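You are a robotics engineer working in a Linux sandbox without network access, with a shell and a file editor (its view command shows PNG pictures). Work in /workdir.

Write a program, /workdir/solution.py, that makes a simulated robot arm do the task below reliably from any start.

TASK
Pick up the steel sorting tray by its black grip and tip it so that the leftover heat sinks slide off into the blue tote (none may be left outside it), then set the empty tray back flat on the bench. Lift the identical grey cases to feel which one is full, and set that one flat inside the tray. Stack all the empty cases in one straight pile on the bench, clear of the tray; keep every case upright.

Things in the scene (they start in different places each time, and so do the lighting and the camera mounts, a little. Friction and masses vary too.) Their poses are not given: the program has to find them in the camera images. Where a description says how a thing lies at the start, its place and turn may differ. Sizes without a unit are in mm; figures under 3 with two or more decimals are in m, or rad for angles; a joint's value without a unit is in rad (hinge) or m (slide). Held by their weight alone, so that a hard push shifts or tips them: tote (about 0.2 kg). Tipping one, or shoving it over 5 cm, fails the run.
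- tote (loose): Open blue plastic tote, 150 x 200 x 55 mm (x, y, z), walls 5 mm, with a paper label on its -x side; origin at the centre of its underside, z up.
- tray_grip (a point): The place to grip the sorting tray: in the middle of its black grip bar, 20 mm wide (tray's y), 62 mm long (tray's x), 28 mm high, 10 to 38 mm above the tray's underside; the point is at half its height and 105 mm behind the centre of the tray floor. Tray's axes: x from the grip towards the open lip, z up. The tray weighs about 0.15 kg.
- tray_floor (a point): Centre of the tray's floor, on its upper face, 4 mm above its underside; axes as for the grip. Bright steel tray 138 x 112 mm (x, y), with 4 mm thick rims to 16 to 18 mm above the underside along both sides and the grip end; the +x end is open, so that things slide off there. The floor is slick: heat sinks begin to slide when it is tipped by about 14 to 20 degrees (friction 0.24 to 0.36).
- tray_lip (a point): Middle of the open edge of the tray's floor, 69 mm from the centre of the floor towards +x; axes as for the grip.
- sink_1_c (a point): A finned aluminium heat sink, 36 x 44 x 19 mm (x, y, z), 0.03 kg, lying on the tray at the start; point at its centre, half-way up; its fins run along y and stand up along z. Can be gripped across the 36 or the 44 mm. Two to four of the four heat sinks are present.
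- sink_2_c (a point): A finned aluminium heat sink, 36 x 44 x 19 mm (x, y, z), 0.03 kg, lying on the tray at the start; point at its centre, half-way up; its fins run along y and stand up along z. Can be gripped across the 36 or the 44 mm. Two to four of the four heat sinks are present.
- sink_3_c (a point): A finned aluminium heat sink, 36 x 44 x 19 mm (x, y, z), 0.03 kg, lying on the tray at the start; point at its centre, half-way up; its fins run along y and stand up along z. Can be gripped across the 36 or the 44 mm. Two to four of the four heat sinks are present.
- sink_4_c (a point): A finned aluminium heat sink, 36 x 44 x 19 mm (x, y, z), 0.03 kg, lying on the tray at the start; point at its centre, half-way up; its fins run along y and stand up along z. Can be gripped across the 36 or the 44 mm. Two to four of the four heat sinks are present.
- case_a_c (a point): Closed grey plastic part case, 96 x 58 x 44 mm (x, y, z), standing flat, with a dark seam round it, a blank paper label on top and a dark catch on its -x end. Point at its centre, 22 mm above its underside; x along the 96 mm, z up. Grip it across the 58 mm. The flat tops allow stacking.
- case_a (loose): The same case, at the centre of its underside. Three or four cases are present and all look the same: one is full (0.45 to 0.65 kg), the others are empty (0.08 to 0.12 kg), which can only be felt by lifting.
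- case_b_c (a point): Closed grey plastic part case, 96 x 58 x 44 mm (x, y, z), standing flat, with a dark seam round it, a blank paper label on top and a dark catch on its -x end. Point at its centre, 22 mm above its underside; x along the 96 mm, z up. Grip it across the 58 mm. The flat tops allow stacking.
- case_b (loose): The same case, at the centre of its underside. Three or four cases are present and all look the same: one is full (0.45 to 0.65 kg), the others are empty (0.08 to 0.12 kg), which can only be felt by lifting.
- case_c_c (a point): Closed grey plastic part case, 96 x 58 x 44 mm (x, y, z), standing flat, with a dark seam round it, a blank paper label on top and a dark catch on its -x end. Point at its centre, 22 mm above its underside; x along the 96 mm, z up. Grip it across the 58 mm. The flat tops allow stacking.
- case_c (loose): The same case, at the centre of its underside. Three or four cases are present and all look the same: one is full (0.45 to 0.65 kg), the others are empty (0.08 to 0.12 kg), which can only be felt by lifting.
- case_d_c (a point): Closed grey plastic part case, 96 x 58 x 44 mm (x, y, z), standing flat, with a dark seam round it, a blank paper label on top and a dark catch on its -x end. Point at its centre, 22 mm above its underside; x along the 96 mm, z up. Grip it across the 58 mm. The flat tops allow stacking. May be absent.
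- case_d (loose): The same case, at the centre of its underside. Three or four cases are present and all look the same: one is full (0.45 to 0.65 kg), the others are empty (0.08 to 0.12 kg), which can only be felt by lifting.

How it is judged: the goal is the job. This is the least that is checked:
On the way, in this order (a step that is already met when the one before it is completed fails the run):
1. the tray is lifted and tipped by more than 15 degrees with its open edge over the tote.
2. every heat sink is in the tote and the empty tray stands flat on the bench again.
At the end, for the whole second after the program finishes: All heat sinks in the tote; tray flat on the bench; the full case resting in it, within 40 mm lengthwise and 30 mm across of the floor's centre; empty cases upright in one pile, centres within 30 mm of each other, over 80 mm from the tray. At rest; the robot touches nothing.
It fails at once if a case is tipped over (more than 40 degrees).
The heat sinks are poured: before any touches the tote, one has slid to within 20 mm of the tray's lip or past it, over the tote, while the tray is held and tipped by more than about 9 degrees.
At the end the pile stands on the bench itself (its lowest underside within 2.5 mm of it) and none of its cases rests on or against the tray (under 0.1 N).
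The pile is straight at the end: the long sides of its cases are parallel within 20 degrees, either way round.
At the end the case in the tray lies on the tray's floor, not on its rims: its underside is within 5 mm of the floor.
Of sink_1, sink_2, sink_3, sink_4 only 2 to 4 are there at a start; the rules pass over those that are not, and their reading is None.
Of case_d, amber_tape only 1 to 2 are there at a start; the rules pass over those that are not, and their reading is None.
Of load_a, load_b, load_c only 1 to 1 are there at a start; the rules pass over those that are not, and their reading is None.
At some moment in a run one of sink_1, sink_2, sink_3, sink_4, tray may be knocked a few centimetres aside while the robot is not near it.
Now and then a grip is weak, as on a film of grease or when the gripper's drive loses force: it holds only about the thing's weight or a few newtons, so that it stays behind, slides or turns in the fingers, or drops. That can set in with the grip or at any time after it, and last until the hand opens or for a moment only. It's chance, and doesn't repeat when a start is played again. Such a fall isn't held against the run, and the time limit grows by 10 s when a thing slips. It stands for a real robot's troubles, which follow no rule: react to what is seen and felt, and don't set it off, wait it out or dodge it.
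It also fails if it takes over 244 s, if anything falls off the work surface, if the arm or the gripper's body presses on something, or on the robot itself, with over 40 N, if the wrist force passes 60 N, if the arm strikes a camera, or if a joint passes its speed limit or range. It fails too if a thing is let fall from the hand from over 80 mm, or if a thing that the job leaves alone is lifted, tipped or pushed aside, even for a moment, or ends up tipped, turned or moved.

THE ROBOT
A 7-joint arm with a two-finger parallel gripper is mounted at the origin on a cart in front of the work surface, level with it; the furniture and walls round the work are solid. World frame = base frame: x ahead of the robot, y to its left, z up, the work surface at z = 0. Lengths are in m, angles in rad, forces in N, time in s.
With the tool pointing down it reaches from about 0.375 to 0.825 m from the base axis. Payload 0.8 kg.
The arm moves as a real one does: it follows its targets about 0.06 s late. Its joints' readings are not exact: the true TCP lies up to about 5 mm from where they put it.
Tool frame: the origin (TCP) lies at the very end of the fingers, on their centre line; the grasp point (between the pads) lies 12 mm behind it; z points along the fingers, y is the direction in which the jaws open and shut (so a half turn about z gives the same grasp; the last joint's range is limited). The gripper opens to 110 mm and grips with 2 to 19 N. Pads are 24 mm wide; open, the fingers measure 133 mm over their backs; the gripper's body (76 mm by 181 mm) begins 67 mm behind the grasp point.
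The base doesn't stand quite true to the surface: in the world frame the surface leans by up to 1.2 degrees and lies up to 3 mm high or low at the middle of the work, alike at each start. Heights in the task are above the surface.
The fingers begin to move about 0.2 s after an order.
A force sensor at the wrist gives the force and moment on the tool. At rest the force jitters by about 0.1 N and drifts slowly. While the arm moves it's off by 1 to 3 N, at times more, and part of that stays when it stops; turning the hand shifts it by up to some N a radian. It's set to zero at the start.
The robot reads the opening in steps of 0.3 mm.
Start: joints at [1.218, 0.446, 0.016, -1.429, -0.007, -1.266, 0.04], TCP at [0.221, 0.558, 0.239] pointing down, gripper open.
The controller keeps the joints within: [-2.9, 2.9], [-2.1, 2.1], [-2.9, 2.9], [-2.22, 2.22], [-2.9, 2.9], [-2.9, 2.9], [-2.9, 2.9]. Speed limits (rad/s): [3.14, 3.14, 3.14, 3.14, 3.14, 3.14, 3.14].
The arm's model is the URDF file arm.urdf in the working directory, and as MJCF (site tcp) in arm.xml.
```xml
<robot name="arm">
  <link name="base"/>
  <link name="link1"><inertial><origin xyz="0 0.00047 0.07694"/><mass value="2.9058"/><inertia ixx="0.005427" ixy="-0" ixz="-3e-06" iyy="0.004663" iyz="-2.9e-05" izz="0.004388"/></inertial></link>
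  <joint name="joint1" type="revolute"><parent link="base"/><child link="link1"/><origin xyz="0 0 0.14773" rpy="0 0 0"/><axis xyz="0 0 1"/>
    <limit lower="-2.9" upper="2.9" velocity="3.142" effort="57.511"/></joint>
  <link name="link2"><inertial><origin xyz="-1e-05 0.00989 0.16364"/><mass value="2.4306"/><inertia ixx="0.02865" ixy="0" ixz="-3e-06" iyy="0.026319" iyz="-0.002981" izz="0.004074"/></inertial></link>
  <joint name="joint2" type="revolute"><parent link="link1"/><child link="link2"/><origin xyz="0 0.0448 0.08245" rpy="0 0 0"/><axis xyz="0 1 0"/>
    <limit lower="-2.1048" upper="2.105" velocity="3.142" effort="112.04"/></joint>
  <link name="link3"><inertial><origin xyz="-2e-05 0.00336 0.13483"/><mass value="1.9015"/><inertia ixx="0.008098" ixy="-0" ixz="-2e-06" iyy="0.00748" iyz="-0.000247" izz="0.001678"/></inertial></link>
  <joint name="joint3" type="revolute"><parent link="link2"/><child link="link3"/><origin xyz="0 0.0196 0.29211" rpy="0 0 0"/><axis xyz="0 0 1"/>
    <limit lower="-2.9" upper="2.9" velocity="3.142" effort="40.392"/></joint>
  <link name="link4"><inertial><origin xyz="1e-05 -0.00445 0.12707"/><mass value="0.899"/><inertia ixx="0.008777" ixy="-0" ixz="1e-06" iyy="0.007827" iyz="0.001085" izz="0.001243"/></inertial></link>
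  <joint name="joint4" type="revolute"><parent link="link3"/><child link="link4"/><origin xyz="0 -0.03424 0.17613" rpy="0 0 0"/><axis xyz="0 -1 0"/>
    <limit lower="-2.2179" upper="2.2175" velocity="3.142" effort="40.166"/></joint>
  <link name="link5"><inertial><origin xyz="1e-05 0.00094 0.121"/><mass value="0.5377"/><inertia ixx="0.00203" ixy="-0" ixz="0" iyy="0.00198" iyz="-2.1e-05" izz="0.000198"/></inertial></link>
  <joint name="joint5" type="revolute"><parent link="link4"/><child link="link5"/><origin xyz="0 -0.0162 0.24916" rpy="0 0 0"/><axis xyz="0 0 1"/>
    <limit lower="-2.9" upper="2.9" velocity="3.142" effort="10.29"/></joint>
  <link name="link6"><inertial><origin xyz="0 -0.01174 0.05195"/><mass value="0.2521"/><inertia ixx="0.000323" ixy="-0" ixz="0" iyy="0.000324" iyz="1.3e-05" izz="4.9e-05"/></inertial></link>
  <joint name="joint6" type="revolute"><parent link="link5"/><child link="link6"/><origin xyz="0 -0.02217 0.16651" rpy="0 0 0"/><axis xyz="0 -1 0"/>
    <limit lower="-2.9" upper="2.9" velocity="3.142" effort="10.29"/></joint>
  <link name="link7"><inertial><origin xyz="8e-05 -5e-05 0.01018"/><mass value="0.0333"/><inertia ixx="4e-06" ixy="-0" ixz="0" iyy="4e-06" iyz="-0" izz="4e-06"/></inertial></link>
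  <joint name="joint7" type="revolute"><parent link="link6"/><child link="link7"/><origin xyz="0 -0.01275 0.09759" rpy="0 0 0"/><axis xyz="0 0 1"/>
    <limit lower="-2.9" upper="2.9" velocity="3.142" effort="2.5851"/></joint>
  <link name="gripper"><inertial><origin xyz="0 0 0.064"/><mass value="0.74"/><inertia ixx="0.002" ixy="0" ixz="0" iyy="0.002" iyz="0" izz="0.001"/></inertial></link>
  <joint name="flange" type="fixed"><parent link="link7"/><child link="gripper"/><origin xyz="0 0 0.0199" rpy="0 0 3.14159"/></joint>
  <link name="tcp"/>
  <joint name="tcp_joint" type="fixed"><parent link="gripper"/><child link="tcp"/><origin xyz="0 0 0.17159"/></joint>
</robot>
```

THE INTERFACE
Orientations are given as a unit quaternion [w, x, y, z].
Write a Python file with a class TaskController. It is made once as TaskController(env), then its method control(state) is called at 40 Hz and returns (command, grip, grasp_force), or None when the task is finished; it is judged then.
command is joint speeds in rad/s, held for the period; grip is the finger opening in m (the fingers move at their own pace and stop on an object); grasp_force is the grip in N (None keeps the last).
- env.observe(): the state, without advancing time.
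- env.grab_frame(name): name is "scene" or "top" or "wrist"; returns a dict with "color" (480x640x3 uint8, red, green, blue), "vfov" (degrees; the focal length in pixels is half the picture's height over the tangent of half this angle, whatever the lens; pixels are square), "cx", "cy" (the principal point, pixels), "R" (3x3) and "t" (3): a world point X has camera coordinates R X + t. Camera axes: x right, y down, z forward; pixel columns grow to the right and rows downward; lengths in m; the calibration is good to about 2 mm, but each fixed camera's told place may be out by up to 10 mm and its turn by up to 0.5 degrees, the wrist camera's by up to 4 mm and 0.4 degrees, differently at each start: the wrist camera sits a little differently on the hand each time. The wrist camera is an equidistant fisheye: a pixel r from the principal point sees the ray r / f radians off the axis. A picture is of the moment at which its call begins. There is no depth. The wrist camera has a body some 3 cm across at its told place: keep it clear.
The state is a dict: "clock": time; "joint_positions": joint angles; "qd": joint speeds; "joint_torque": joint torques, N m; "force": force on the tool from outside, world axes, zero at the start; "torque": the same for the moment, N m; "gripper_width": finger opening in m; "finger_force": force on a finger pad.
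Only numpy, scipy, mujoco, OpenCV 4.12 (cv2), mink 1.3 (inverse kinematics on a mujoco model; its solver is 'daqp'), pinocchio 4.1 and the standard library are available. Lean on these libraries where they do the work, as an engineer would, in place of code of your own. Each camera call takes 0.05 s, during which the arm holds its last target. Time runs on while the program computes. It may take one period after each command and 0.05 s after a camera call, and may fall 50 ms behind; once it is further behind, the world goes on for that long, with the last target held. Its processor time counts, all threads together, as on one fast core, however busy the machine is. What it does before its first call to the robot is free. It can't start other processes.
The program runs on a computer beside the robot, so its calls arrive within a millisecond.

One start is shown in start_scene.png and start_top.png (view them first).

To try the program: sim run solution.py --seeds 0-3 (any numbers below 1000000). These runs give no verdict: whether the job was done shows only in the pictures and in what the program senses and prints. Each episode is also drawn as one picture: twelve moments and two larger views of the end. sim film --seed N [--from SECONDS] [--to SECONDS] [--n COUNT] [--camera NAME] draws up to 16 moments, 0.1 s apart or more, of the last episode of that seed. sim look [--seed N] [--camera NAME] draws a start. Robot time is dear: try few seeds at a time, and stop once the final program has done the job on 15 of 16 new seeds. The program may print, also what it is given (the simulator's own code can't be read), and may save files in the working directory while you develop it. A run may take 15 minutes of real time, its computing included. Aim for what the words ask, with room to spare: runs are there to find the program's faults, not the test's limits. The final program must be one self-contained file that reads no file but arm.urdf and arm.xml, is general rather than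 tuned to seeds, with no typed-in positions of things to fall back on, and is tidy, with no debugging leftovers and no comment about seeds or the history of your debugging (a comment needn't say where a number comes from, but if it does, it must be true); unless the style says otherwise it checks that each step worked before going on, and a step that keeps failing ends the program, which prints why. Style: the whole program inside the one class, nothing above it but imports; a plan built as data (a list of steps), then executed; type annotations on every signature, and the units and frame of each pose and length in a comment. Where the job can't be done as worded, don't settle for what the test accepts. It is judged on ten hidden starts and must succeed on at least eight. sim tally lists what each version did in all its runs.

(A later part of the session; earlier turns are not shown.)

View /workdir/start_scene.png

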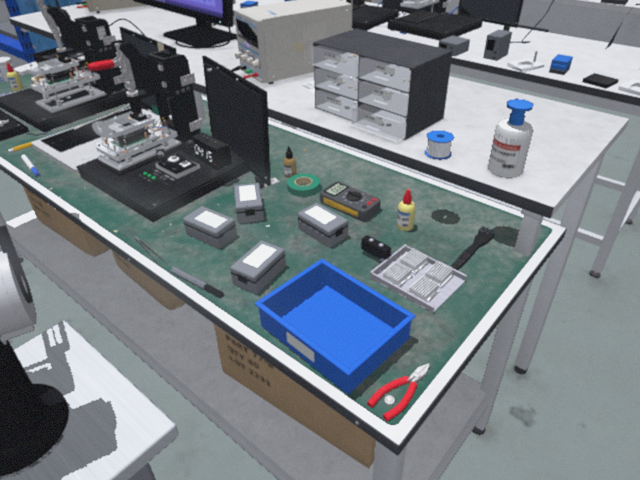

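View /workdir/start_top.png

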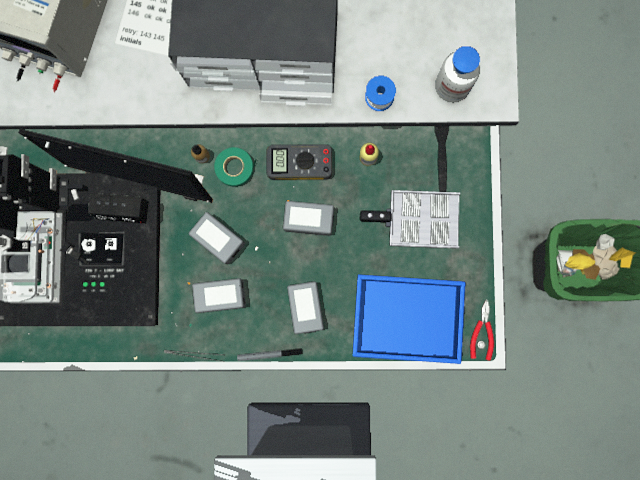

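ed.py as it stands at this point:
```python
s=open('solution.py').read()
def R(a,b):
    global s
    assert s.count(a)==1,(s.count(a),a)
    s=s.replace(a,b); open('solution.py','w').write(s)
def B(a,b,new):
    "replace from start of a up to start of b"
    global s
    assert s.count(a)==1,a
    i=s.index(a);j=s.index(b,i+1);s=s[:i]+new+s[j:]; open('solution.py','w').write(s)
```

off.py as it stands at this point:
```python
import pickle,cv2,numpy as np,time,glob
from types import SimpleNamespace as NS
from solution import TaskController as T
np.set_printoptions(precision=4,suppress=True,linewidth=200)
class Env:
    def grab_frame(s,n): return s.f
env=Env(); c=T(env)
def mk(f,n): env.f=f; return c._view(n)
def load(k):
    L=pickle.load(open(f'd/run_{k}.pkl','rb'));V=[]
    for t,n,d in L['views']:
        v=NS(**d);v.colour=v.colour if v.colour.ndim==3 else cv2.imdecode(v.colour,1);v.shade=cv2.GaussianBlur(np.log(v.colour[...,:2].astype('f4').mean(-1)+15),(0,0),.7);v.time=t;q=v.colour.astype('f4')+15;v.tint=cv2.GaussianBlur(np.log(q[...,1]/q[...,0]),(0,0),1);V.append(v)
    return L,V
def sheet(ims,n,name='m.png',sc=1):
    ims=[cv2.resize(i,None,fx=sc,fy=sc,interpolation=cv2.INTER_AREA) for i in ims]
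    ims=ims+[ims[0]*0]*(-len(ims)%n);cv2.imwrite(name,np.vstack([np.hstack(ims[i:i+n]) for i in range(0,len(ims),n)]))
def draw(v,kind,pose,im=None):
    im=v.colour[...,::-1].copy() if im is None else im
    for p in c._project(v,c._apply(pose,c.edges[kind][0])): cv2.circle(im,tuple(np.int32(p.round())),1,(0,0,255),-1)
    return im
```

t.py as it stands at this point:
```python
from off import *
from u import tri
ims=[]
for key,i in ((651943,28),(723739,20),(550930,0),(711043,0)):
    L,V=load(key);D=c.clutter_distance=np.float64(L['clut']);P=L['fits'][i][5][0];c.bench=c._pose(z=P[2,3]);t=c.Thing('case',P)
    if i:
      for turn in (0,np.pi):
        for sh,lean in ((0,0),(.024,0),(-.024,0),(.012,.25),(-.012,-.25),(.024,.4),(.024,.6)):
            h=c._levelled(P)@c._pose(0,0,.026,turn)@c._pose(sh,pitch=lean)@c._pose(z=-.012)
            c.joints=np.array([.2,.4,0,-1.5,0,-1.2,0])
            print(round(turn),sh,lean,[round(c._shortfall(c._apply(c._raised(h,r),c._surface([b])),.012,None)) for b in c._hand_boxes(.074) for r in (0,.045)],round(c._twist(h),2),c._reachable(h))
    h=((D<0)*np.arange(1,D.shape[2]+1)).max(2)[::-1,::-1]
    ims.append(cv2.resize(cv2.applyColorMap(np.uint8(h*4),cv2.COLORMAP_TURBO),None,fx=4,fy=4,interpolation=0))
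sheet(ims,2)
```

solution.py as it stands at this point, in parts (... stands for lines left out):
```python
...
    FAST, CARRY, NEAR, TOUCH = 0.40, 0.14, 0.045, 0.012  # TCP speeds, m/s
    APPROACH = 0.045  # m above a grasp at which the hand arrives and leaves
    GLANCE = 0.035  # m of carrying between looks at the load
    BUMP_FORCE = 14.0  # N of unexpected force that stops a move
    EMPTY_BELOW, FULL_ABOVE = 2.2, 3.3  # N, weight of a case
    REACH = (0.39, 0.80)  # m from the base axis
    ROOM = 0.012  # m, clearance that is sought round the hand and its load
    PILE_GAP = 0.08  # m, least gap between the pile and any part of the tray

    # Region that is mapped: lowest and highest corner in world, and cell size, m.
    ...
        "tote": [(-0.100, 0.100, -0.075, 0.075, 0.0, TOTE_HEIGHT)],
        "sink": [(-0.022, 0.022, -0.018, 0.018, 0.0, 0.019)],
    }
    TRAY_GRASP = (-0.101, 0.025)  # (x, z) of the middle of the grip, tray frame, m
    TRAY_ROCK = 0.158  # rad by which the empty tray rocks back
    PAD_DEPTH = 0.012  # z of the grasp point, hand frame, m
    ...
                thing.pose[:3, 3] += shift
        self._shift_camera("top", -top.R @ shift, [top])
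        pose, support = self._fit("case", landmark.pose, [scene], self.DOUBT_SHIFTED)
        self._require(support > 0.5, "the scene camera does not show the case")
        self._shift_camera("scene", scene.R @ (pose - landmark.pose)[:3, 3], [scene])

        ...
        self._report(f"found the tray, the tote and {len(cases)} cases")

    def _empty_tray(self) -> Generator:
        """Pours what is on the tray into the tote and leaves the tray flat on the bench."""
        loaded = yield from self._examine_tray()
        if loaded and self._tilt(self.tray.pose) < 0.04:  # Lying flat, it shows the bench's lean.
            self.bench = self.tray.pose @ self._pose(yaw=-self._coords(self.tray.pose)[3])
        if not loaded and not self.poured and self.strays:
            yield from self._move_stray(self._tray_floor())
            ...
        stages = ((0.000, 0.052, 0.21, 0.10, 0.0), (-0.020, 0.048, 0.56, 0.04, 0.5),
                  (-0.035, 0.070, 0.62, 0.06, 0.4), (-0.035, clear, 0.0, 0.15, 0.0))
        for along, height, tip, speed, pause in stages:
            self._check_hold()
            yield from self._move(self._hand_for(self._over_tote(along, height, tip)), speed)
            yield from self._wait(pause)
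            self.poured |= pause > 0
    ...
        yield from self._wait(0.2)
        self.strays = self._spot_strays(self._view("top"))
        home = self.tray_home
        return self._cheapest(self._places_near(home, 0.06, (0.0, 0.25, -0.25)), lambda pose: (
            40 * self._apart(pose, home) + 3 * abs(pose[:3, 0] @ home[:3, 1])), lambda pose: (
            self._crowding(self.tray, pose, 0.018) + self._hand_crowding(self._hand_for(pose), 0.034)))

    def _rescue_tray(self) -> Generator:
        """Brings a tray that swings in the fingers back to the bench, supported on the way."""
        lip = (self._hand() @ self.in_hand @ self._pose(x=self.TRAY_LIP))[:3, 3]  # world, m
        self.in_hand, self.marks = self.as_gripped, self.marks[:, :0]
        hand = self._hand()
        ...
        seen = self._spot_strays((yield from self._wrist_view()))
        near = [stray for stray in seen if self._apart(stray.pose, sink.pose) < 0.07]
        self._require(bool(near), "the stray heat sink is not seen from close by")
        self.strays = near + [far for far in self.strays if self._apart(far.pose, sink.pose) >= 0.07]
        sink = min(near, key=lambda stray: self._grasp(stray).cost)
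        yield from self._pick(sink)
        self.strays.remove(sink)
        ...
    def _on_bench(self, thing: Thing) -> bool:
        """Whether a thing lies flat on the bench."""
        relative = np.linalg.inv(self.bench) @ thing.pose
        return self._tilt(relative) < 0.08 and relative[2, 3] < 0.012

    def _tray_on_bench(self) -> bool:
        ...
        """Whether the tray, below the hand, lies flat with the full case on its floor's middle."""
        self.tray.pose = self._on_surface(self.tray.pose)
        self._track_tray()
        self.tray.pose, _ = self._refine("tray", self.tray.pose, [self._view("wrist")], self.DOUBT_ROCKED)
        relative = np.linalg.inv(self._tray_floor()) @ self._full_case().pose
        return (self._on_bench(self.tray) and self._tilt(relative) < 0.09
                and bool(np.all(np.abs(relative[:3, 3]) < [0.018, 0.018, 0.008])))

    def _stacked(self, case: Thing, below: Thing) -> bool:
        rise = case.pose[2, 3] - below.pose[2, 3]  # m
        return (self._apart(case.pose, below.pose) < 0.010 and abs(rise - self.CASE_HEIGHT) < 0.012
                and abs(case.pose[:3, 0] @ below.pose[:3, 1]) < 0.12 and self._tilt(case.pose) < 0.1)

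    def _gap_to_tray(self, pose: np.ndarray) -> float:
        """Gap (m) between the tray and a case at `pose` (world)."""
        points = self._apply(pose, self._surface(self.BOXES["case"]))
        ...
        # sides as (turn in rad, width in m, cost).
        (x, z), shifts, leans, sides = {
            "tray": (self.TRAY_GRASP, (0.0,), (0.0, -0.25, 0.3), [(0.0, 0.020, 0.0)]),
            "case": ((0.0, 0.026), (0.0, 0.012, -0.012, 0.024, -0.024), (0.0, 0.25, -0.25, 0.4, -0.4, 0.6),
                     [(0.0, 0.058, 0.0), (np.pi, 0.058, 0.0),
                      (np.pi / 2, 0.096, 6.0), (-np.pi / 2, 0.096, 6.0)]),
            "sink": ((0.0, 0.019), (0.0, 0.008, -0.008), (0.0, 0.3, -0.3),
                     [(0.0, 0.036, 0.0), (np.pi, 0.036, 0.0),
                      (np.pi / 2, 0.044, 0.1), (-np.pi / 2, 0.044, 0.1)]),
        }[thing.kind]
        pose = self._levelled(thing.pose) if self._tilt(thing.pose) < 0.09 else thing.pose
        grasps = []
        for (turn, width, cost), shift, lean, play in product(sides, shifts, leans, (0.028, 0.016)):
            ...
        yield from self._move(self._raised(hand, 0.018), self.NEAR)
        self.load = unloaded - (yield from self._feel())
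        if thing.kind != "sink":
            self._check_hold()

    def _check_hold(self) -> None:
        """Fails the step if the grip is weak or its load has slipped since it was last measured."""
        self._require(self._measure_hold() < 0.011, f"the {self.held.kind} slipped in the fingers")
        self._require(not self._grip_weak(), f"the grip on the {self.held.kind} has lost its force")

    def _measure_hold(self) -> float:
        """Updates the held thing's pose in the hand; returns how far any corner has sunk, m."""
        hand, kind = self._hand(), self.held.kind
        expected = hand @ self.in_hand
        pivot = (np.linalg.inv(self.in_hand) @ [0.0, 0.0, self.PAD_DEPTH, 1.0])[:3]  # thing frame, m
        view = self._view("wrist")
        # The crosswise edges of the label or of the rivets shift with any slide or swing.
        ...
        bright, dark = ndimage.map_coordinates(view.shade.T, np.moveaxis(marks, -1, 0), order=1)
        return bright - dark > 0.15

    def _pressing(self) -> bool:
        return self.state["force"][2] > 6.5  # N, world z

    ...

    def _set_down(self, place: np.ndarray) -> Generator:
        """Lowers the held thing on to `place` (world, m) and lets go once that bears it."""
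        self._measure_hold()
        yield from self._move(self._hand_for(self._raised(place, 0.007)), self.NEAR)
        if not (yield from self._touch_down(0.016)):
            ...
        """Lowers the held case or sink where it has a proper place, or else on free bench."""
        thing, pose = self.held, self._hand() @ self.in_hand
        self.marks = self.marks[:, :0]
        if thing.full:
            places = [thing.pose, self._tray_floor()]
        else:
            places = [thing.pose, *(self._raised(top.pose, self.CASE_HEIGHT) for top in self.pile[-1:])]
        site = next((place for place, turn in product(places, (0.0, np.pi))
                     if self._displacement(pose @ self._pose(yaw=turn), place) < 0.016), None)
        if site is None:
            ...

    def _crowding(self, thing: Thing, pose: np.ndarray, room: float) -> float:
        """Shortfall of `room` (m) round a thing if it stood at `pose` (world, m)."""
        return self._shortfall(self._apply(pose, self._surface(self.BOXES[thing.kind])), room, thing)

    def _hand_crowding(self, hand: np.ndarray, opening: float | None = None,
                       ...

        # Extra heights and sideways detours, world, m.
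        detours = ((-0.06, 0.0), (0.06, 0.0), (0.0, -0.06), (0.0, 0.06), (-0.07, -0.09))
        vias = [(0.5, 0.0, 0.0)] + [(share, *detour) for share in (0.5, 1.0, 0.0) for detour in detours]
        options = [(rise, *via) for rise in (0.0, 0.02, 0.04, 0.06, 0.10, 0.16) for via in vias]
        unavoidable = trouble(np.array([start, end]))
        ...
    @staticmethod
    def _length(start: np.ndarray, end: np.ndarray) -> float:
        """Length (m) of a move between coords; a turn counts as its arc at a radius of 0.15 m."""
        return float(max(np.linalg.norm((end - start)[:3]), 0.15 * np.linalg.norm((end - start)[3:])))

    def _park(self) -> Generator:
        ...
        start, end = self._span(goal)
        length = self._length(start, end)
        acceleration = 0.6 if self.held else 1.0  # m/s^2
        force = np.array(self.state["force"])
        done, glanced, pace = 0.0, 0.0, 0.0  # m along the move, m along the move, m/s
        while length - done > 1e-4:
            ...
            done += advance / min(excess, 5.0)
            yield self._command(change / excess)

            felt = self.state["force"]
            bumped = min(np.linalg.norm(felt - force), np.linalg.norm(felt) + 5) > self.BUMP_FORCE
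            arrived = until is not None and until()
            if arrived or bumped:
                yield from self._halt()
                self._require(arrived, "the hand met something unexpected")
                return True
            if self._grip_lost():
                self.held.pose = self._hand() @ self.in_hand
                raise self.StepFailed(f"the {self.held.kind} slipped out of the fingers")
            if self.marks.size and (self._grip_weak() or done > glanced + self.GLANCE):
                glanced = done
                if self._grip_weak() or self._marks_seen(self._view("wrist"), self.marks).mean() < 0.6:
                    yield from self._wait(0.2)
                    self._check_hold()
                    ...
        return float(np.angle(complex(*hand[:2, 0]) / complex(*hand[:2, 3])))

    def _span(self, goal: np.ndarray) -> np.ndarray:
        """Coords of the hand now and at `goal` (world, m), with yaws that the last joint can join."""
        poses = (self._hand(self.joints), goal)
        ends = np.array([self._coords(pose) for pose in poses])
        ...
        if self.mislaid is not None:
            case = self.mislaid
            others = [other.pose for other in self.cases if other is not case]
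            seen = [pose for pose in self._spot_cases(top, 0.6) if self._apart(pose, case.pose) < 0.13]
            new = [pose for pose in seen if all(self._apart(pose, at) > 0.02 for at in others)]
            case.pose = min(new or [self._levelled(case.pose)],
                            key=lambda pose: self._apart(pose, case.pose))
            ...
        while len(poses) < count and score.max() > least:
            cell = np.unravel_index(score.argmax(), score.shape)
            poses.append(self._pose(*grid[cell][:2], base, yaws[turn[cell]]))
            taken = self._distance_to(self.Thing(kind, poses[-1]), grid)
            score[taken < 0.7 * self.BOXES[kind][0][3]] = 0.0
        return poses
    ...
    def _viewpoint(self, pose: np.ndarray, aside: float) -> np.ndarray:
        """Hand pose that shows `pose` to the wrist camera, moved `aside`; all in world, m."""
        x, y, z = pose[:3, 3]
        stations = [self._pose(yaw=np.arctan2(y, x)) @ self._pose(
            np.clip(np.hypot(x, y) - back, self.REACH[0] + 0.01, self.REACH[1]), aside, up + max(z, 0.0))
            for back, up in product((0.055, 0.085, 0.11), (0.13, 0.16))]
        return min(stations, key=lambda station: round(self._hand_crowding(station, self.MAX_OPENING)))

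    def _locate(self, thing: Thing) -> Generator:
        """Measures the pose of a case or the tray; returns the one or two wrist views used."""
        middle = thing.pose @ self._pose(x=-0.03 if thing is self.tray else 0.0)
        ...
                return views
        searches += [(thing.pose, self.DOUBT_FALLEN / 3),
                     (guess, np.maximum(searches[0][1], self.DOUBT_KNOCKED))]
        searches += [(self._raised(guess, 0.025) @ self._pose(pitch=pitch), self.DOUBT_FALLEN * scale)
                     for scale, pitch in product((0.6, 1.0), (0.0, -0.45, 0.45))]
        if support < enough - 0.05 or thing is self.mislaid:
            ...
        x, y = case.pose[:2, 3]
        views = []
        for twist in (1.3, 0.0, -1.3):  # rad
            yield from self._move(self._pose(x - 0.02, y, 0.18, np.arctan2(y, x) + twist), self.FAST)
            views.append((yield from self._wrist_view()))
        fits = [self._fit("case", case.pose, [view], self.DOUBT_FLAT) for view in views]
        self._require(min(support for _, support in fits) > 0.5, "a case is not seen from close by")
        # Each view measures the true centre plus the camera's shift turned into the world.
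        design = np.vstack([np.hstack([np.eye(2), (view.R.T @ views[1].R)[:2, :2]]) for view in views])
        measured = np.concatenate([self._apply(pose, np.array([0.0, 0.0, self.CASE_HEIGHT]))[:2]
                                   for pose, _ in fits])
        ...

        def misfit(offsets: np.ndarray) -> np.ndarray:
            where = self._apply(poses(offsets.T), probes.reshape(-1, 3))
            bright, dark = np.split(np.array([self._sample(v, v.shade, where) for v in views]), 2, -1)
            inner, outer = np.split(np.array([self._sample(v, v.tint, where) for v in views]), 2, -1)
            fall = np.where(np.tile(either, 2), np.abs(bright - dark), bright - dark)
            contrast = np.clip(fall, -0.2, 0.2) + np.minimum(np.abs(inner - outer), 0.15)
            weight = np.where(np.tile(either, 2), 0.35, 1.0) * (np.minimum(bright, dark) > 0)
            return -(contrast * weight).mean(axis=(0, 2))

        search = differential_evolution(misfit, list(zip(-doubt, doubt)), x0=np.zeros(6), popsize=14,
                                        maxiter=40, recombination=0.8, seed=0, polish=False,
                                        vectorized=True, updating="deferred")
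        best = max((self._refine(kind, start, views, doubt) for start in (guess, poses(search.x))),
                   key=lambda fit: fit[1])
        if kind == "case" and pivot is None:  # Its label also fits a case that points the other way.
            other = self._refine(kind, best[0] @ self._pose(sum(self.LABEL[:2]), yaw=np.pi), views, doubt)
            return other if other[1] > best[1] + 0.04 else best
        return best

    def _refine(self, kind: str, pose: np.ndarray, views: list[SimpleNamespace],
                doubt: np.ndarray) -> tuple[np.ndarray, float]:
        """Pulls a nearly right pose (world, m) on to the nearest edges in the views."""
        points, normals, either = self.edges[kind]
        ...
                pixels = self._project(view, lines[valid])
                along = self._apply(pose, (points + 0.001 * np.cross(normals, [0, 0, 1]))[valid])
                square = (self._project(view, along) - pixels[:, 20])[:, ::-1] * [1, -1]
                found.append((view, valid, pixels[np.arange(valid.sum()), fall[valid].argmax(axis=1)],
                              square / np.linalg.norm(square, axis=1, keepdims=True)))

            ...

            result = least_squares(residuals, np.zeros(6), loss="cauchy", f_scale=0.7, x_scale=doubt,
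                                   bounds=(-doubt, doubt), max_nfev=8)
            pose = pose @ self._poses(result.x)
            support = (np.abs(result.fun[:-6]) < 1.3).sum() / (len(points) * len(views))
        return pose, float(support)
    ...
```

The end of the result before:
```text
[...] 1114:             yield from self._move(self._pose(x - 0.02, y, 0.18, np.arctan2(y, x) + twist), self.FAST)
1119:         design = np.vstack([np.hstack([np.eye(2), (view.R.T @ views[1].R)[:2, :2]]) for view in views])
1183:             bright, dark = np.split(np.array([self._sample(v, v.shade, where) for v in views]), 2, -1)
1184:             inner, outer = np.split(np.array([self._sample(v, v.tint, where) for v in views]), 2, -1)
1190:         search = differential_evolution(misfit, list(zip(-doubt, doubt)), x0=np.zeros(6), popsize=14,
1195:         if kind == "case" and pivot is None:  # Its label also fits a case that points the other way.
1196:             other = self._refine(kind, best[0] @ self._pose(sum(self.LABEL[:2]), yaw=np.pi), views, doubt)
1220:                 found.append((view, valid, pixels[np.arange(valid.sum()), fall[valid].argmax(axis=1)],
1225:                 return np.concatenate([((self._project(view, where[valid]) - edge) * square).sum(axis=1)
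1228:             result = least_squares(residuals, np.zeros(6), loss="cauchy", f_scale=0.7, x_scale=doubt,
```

```bash
cd /workdir; python - <<'E'
from ed import *
R("self._require(support > 0.5, \"the scene","self._require(support > 0.3, \"the scene")
R("        if loaded and self._tilt(self.tray.pose) < 0.04:  # Lying flat, it shows the bench's lean.\n","        if loaded and self._on_bench(self.tray) and self._tilt(self.tray.pose) < 0.05:\n            # Weighed down flat by the heat sinks, the tray shows how the bench leans.\n")
R("and leaves the tray flat on the bench.","and sets the tray down flat on the bench.")
R('''        self._measure_hold()
        yield from self._move(self._hand_for(self._raised(place, 0.007))''','''        self._check_hold()
        yield from self._move(self._hand_for(self._raised(place, 0.007))''')
R('''    PILE_GAP =''','''    LEVEL = 0.11  # rad, measured tilt up to which a thing counts as lying flat
    PILE_GAP =''')
R("self._tilt(relative) < 0.08","self._tilt(relative) < self.LEVEL")
R("self._tilt(relative) < 0.09","self._tilt(relative) < self.LEVEL")
R("self._tilt(thing.pose) < 0.09","self._tilt(thing.pose) < self.LEVEL")
R("# (x, z) of the middle of the grip, tray frame, m","# (x, z) of the grasp point on the grip, tray frame, m")
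B('''        return self._cheapest(self._places_near(home''','''    def _rescue_tray''','''        return self._cheapest(
            self._places_near(home, 0.06, (0.0, 0.25, -0.25)),
            lambda pose: 40 * self._apart(pose, home) + 3 * abs(pose[:3, 0] @ home[:3, 1]),
            lambda pose: (self._crowding(self.tray, pose, 0.018)
                          + self._hand_crowding(self._hand_for(pose), 0.034)))

''')
R('''        self.strays = near + [far for far in self.strays if self._apart(far.pose, sink.pose) >= 0.07]
''','''        far = [stray for stray in self.strays if self._apart(stray.pose, sink.pose) >= 0.07]
        self.strays = near + far
''')
R('''        self.tray.pose, _ = self._refine("tray", self.tray.pose, [self._view("wrist")], self.DOUBT_ROCKED)
        relative = np.linalg.inv(self._tray_floor()) @ self._full_case().pose
''','''        views = [self._view("wrist")]
        self.tray.pose, _ = self._refine("tray", self.tray.pose, views, self.DOUBT_ROCKED)
        relative = np.linalg.inv(self._tray_floor()) @ self._full_case().pose  # floor's frame, m
''')
B('''        rise = case.pose[2, 3] - below''','''    def _gap_to_tray''','''        """Whether a case stands squarely on another."""
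        rise = case.pose[2, 3] - below.pose[2, 3]  # world z, m
        return (self._apart(case.pose, below.pose) < 0.010 and abs(rise - self.CASE_HEIGHT) < 0.012
                and abs(case.pose[:3, 0] @ below.pose[:3, 1]) < 0.12
                and self._tilt(np.linalg.inv(self.bench) @ case.pose) < self.LEVEL)

''')
R("0.024, -0.024), (0.0, 0.25,","0.024, -0.024),\n                     (0.0, 0.25,")
R('''        expected = hand @ self.in_hand
        pivot = (np.linalg.inv(self.in_hand) @ [0.0, 0.0, self.PAD_DEPTH, 1.0])[:3]  # thing frame, m''','''        expected = hand @ self.in_hand  # world, m
        pivot = (np.linalg.inv(self.in_hand) @ [0, 0, self.PAD_DEPTH, 1])[:3]  # thing frame, m''')
B('''        if thing.full:
            places''','''        site = next(''','''        places = [thing.pose]  # where it came from and where it was going; world, m
        if thing.full:
            places.append(self._tray_floor())
        elif self.pile:
            places.append(self._raised(self.pile[-1].pose, self.CASE_HEIGHT))
''')
R('''        return self._shortfall(self._apply(pose, self._surface(self.BOXES[thing.kind])), room, thing)''','''        points = self._apply(pose, self._surface(self.BOXES[thing.kind]))
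        return self._shortfall(points, room, thing)''')
R("[(0.5, 0.0, 0.0)] + [(share, *detour) for share in (0.5, 1.0, 0.0) for detour in detours]","[(0.5, 0.0, 0.0)] + [(share, *by) for share, by in product((0.5, 1.0, 0.0), detours)]")
R('''        return float(max(np.linalg.norm((end - start)[:3]), 0.15 * np.linalg.norm((end - start)[3:])))''','''        shift, turn = np.split(end - start, 2)
        return float(max(np.linalg.norm(shift), 0.15 * np.linalg.norm(turn)))''')
R('''                if self._grip_weak() or self._marks_seen(self._view("wrist"), self.marks).mean() < 0.6:''','''                if self._grip_weak() or self._marks_moved():''')
R('''    def _pressing''','''    def _marks_moved(self) -> bool:
        return self._marks_seen(self._view("wrist"), self.marks).mean() < 0.6

    def _pressing''')
R('''                self.held.pose = self._hand() @ self.in_hand
''','')
R('''            felt = self.state["force"]
            bumped = min(np.linalg.norm(felt - force), np.linalg.norm(felt) + 5) > self.BUMP_FORCE
''','''            bumped = np.linalg.norm(self.state["force"]) > force + self.BUMP_FORCE
''')
R('''        force = np.array(self.state["force"])''','''        force = np.linalg.norm(self.state["force"])  # N''')
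R("BUMP_FORCE = 14.0","BUMP_FORCE = 12.0")
R("with yaws that the last joint can join.","yaws unwrapped for the last joint.")
R('''            seen = [pose for pose in self._spot_cases(top, 0.6) if self._apart(pose, case.pose) < 0.13]
            new = [pose for pose in seen if all(self._apart(pose, at) > 0.02 for at in others)]''','''            new = [pose for pose in self._spot_cases(top, 0.6)
                   if self._apart(pose, case.pose) < 0.13
                   and all(self._apart(pose, other) > 0.02 for other in others)]''')
B('''        stations = [self._pose(yaw''','''    def _locate''','''        outwards = self._pose(z=max(z, 0.0), yaw=np.arctan2(y, x))
        distances = np.clip(np.hypot(x, y) - [0.055, 0.085, 0.11], self.REACH[0] + 0.01, None)
        stations = [outwards @ self._pose(distance, aside, height)
                    for distance, height in product(distances, (0.13, 0.16))]
        return min(stations, key=lambda hand: round(self._hand_crowding(hand, self.MAX_OPENING)))

''')
R('''        searches += [(self._raised(guess, 0.025) @ self._pose(pitch=pitch), self.DOUBT_FALLEN * scale)''','''        propped = self._raised(guess, 0.025)
        searches += [(propped @ self._pose(pitch=pitch), self.DOUBT_FALLEN * scale)''')
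R('''            yield from self._move(self._pose(x - 0.02, y, 0.18, np.arctan2(y, x) + twist), self.FAST)''','''            station = self._pose(x - 0.02, y, 0.18, np.arctan2(y, x) + twist)  # hand in world, m
            yield from self._move(station, self.FAST)''')
R('''        design = np.vstack([np.hstack([np.eye(2), (view.R.T @ views[1].R)[:2, :2]]) for view in views])''','''        design = np.block([[np.eye(2), (view.R.T @ views[1].R)[:2, :2]] for view in views])''')
B('''            bright, dark = np.split(np.array([self._sample(v''','''            fall = np.where''','''            samples = np.array([[self._sample(view, view.shade, where) for view in views],
                                [self._sample(view, view.tint, where) for view in views]])
            (bright, inner), (dark, outer) = np.split(samples, 2, axis=-1)
''')
B('''        search = differential_evolution''','''    def _refine''','''        search = differential_evolution(
            misfit, list(zip(-doubt, doubt)), x0=np.zeros(6), popsize=14, maxiter=40,
            recombination=0.8, rng=0, polish=False, vectorized=True, updating="deferred")
        best = max((self._refine(kind, start, views, doubt) for start in (guess, poses(search.x))),
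                   key=lambda fit: fit[1])
        if kind == "case" and pivot is None:  # Its label also fits a case turned end for end.
            turned = best[0] @ self._pose(sum(self.LABEL[:2]), yaw=np.pi)
            other = self._refine(kind, turned, views, doubt)
            return other if other[1] > best[1] + 0.04 else best
        return best

''')
B('''                found.append((view, valid''','''            pose = pose @ self._poses(result.x)''','''                edge = pixels[np.arange(valid.sum()), fall[valid].argmax(axis=1)]
                found.append((view, valid, edge, square / np.linalg.norm(square, axis=1)[:, None]))

            def residuals(offset: np.ndarray) -> np.ndarray:
                where = self._apply(pose @ self._poses(offset), points)
                misses = [((self._project(view, where[valid]) - edge) * square).sum(axis=1)
                          for view, valid, edge, square in found]  # pixels
                return np.concatenate([*misses, offset / doubt])

            result = least_squares(residuals, np.zeros(6), loss="cauchy", f_scale=0.7,
                                   x_scale=doubt, bounds=(-doubt, doubt), max_nfev=8)
''')
E
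awk 'length>100 {print NR": "$0}' solution.py; python -c "import scipy;print(scipy.__version__)"
for s in $(seq 20 49); do sim look --seed $s --camera top; done > looks.txt
cat > t.py <<'E'
from off import *
f0=pickle.load(open('d/start_554151.pkl','rb'))[1]['top'];ims=[]
src=open('solution.py').read().replace("            taken = self._dist","            self.sc.append(round(float(score[cell]),2));taken = self._dist");ns={};exec(src,ns);k=ns['TaskController'](env)
for l in open('looks.txt'):
    f=dict(f0);f['color']=cv2.imread(l.split()[1])[...,::-1].copy();v=mk(f,'top')
    k.sc=[];cs=k._match('case',v,v.shade,0,.044,5,.3);tr=k._spot_tray(v);print(k.sc,c._coords(tr)[:4])
    im=v.colour[...,::-1].copy();im[c._bench_mask(v)]=(0,160,0)
    for p,s in zip(cs,k.sc):
        if s>.75: draw(v,'case',p,im)
    ims.append(im[100:390,120:540])
sheet(ims,6,sc=.75)
E
python t.py
```

View /workdir/m.png

```text
1.16.1
[0.94, 0.91, 0.9, 0.89, 0.71, 0.85] [ 0.65   -0.1725  0.     -1.3963]
[0.91, 0.91, 0.91, 0.9, 0.68, 0.86] [ 0.63   -0.15    0.     -1.8326]
[0.88, 0.88, 0.86, 0.62, 0.58, 0.88] [ 0.6275 -0.1775  0.     -1.7453]
[0.94, 0.93, 0.93, 0.91, 0.68, 0.86] [ 0.6375 -0.16    0.     -1.309 ]
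[0.87, 0.86, 0.85, 0.63, 0.58, 0.88] [ 0.6625 -0.2275  0.     -1.8326]
[0.94, 0.93, 0.93, 0.92, 0.74, 0.83] [ 0.665  -0.1575  0.     -1.5708]
[0.91, 0.91, 0.91, 0.91, 0.66, 0.91] [ 0.645  -0.1575  0.     -1.7453]
[0.92, 0.91, 0.9, 0.88, 0.71, 0.86] [ 0.655  -0.1925  0.     -1.4835]
[0.92, 0.92, 0.91, 0.9, 0.67, 0.88] [ 0.6425 -0.1975  0.     -1.8326]
[0.93, 0.92, 0.92, 0.58, 0.55, 0.89] [ 0.62   -0.255   0.     -1.6581]
[0.92, 0.91, 0.91, 0.9, 0.62, 0.86] [ 0.665  -0.2     0.     -1.8326]
[0.89, 0.89, 0.87, 0.86, 0.65, 0.83] [ 0.6575 -0.2025  0.     -1.3963]
[0.9, 0.88, 0.88, 0.88, 0.66, 0.86] [ 0.62   -0.1475  0.     -1.4835]
[0.92, 0.92, 0.9, 0.89, 0.66, 0.86] [ 0.6    -0.15    0.     -1.8326]
[0.92, 0.91, 0.9, 0.6, 0.59, 0.9] [ 0.6325 -0.145   0.     -1.2217]
[0.92, 0.92, 0.91, 0.91, 0.61, 0.91] [ 0.635  -0.2175  0.     -1.2217]
[0.91, 0.91, 0.91, 0.9, 0.69, 0.89] [ 0.6375 -0.1625  0.     -1.2217]
[0.91, 0.91, 0.89, 0.88, 0.67, 0.89] [ 0.615  -0.175   0.     -1.9199]
[0.91, 0.91, 0.9, 0.89, 0.69, 0.9] [ 0.6325 -0.215   0.     -1.5708]
[0.89, 0.88, 0.88, 0.88, 0.58, 0.91] [ 0.665  -0.1975  0.     -1.309 ]
[0.91, 0.9, 0.89, 0.89, 0.65, 0.9] [ 0.635  -0.1725  0.     -1.7453]
[0.91, 0.91, 0.9, 0.58, 0.57, 0.92] [ 0.6    -0.25    0.     -1.8326]
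[0.93, 0.91, 0.91, 0.91, 0.67, 0.89] [ 0.6225 -0.1725  0.     -1.3963]
[0.9, 0.89, 0.89, 0.88, 0.58, 0.89] [ 0.66   -0.1775  0.     -1.3963]
[0.93, 0.93, 0.92, 0.92, 0.67, 0.87] [ 0.6275 -0.14    0.     -1.3963]
[0.93, 0.92, 0.92, 0.91, 0.67, 0.86] [ 0.6075 -0.2     0.     -1.4835]
[0.91, 0.9, 0.9, 0.62, 0.6, 0.9] [ 0.6625 -0.1925  0.     -1.7453]
[0.91, 0.9, 0.9, 0.63, 0.62, 0.92] [ 0.6575 -0.185   0.     -1.2217]
[0.91, 0.91, 0.9, 0.89, 0.68, 0.87] [ 0.625  -0.1825  0.     -1.4835]
[0.92, 0.92, 0.92, 0.91, 0.66, 0.91] [ 0.6125 -0.2075  0.     -1.9199]
```

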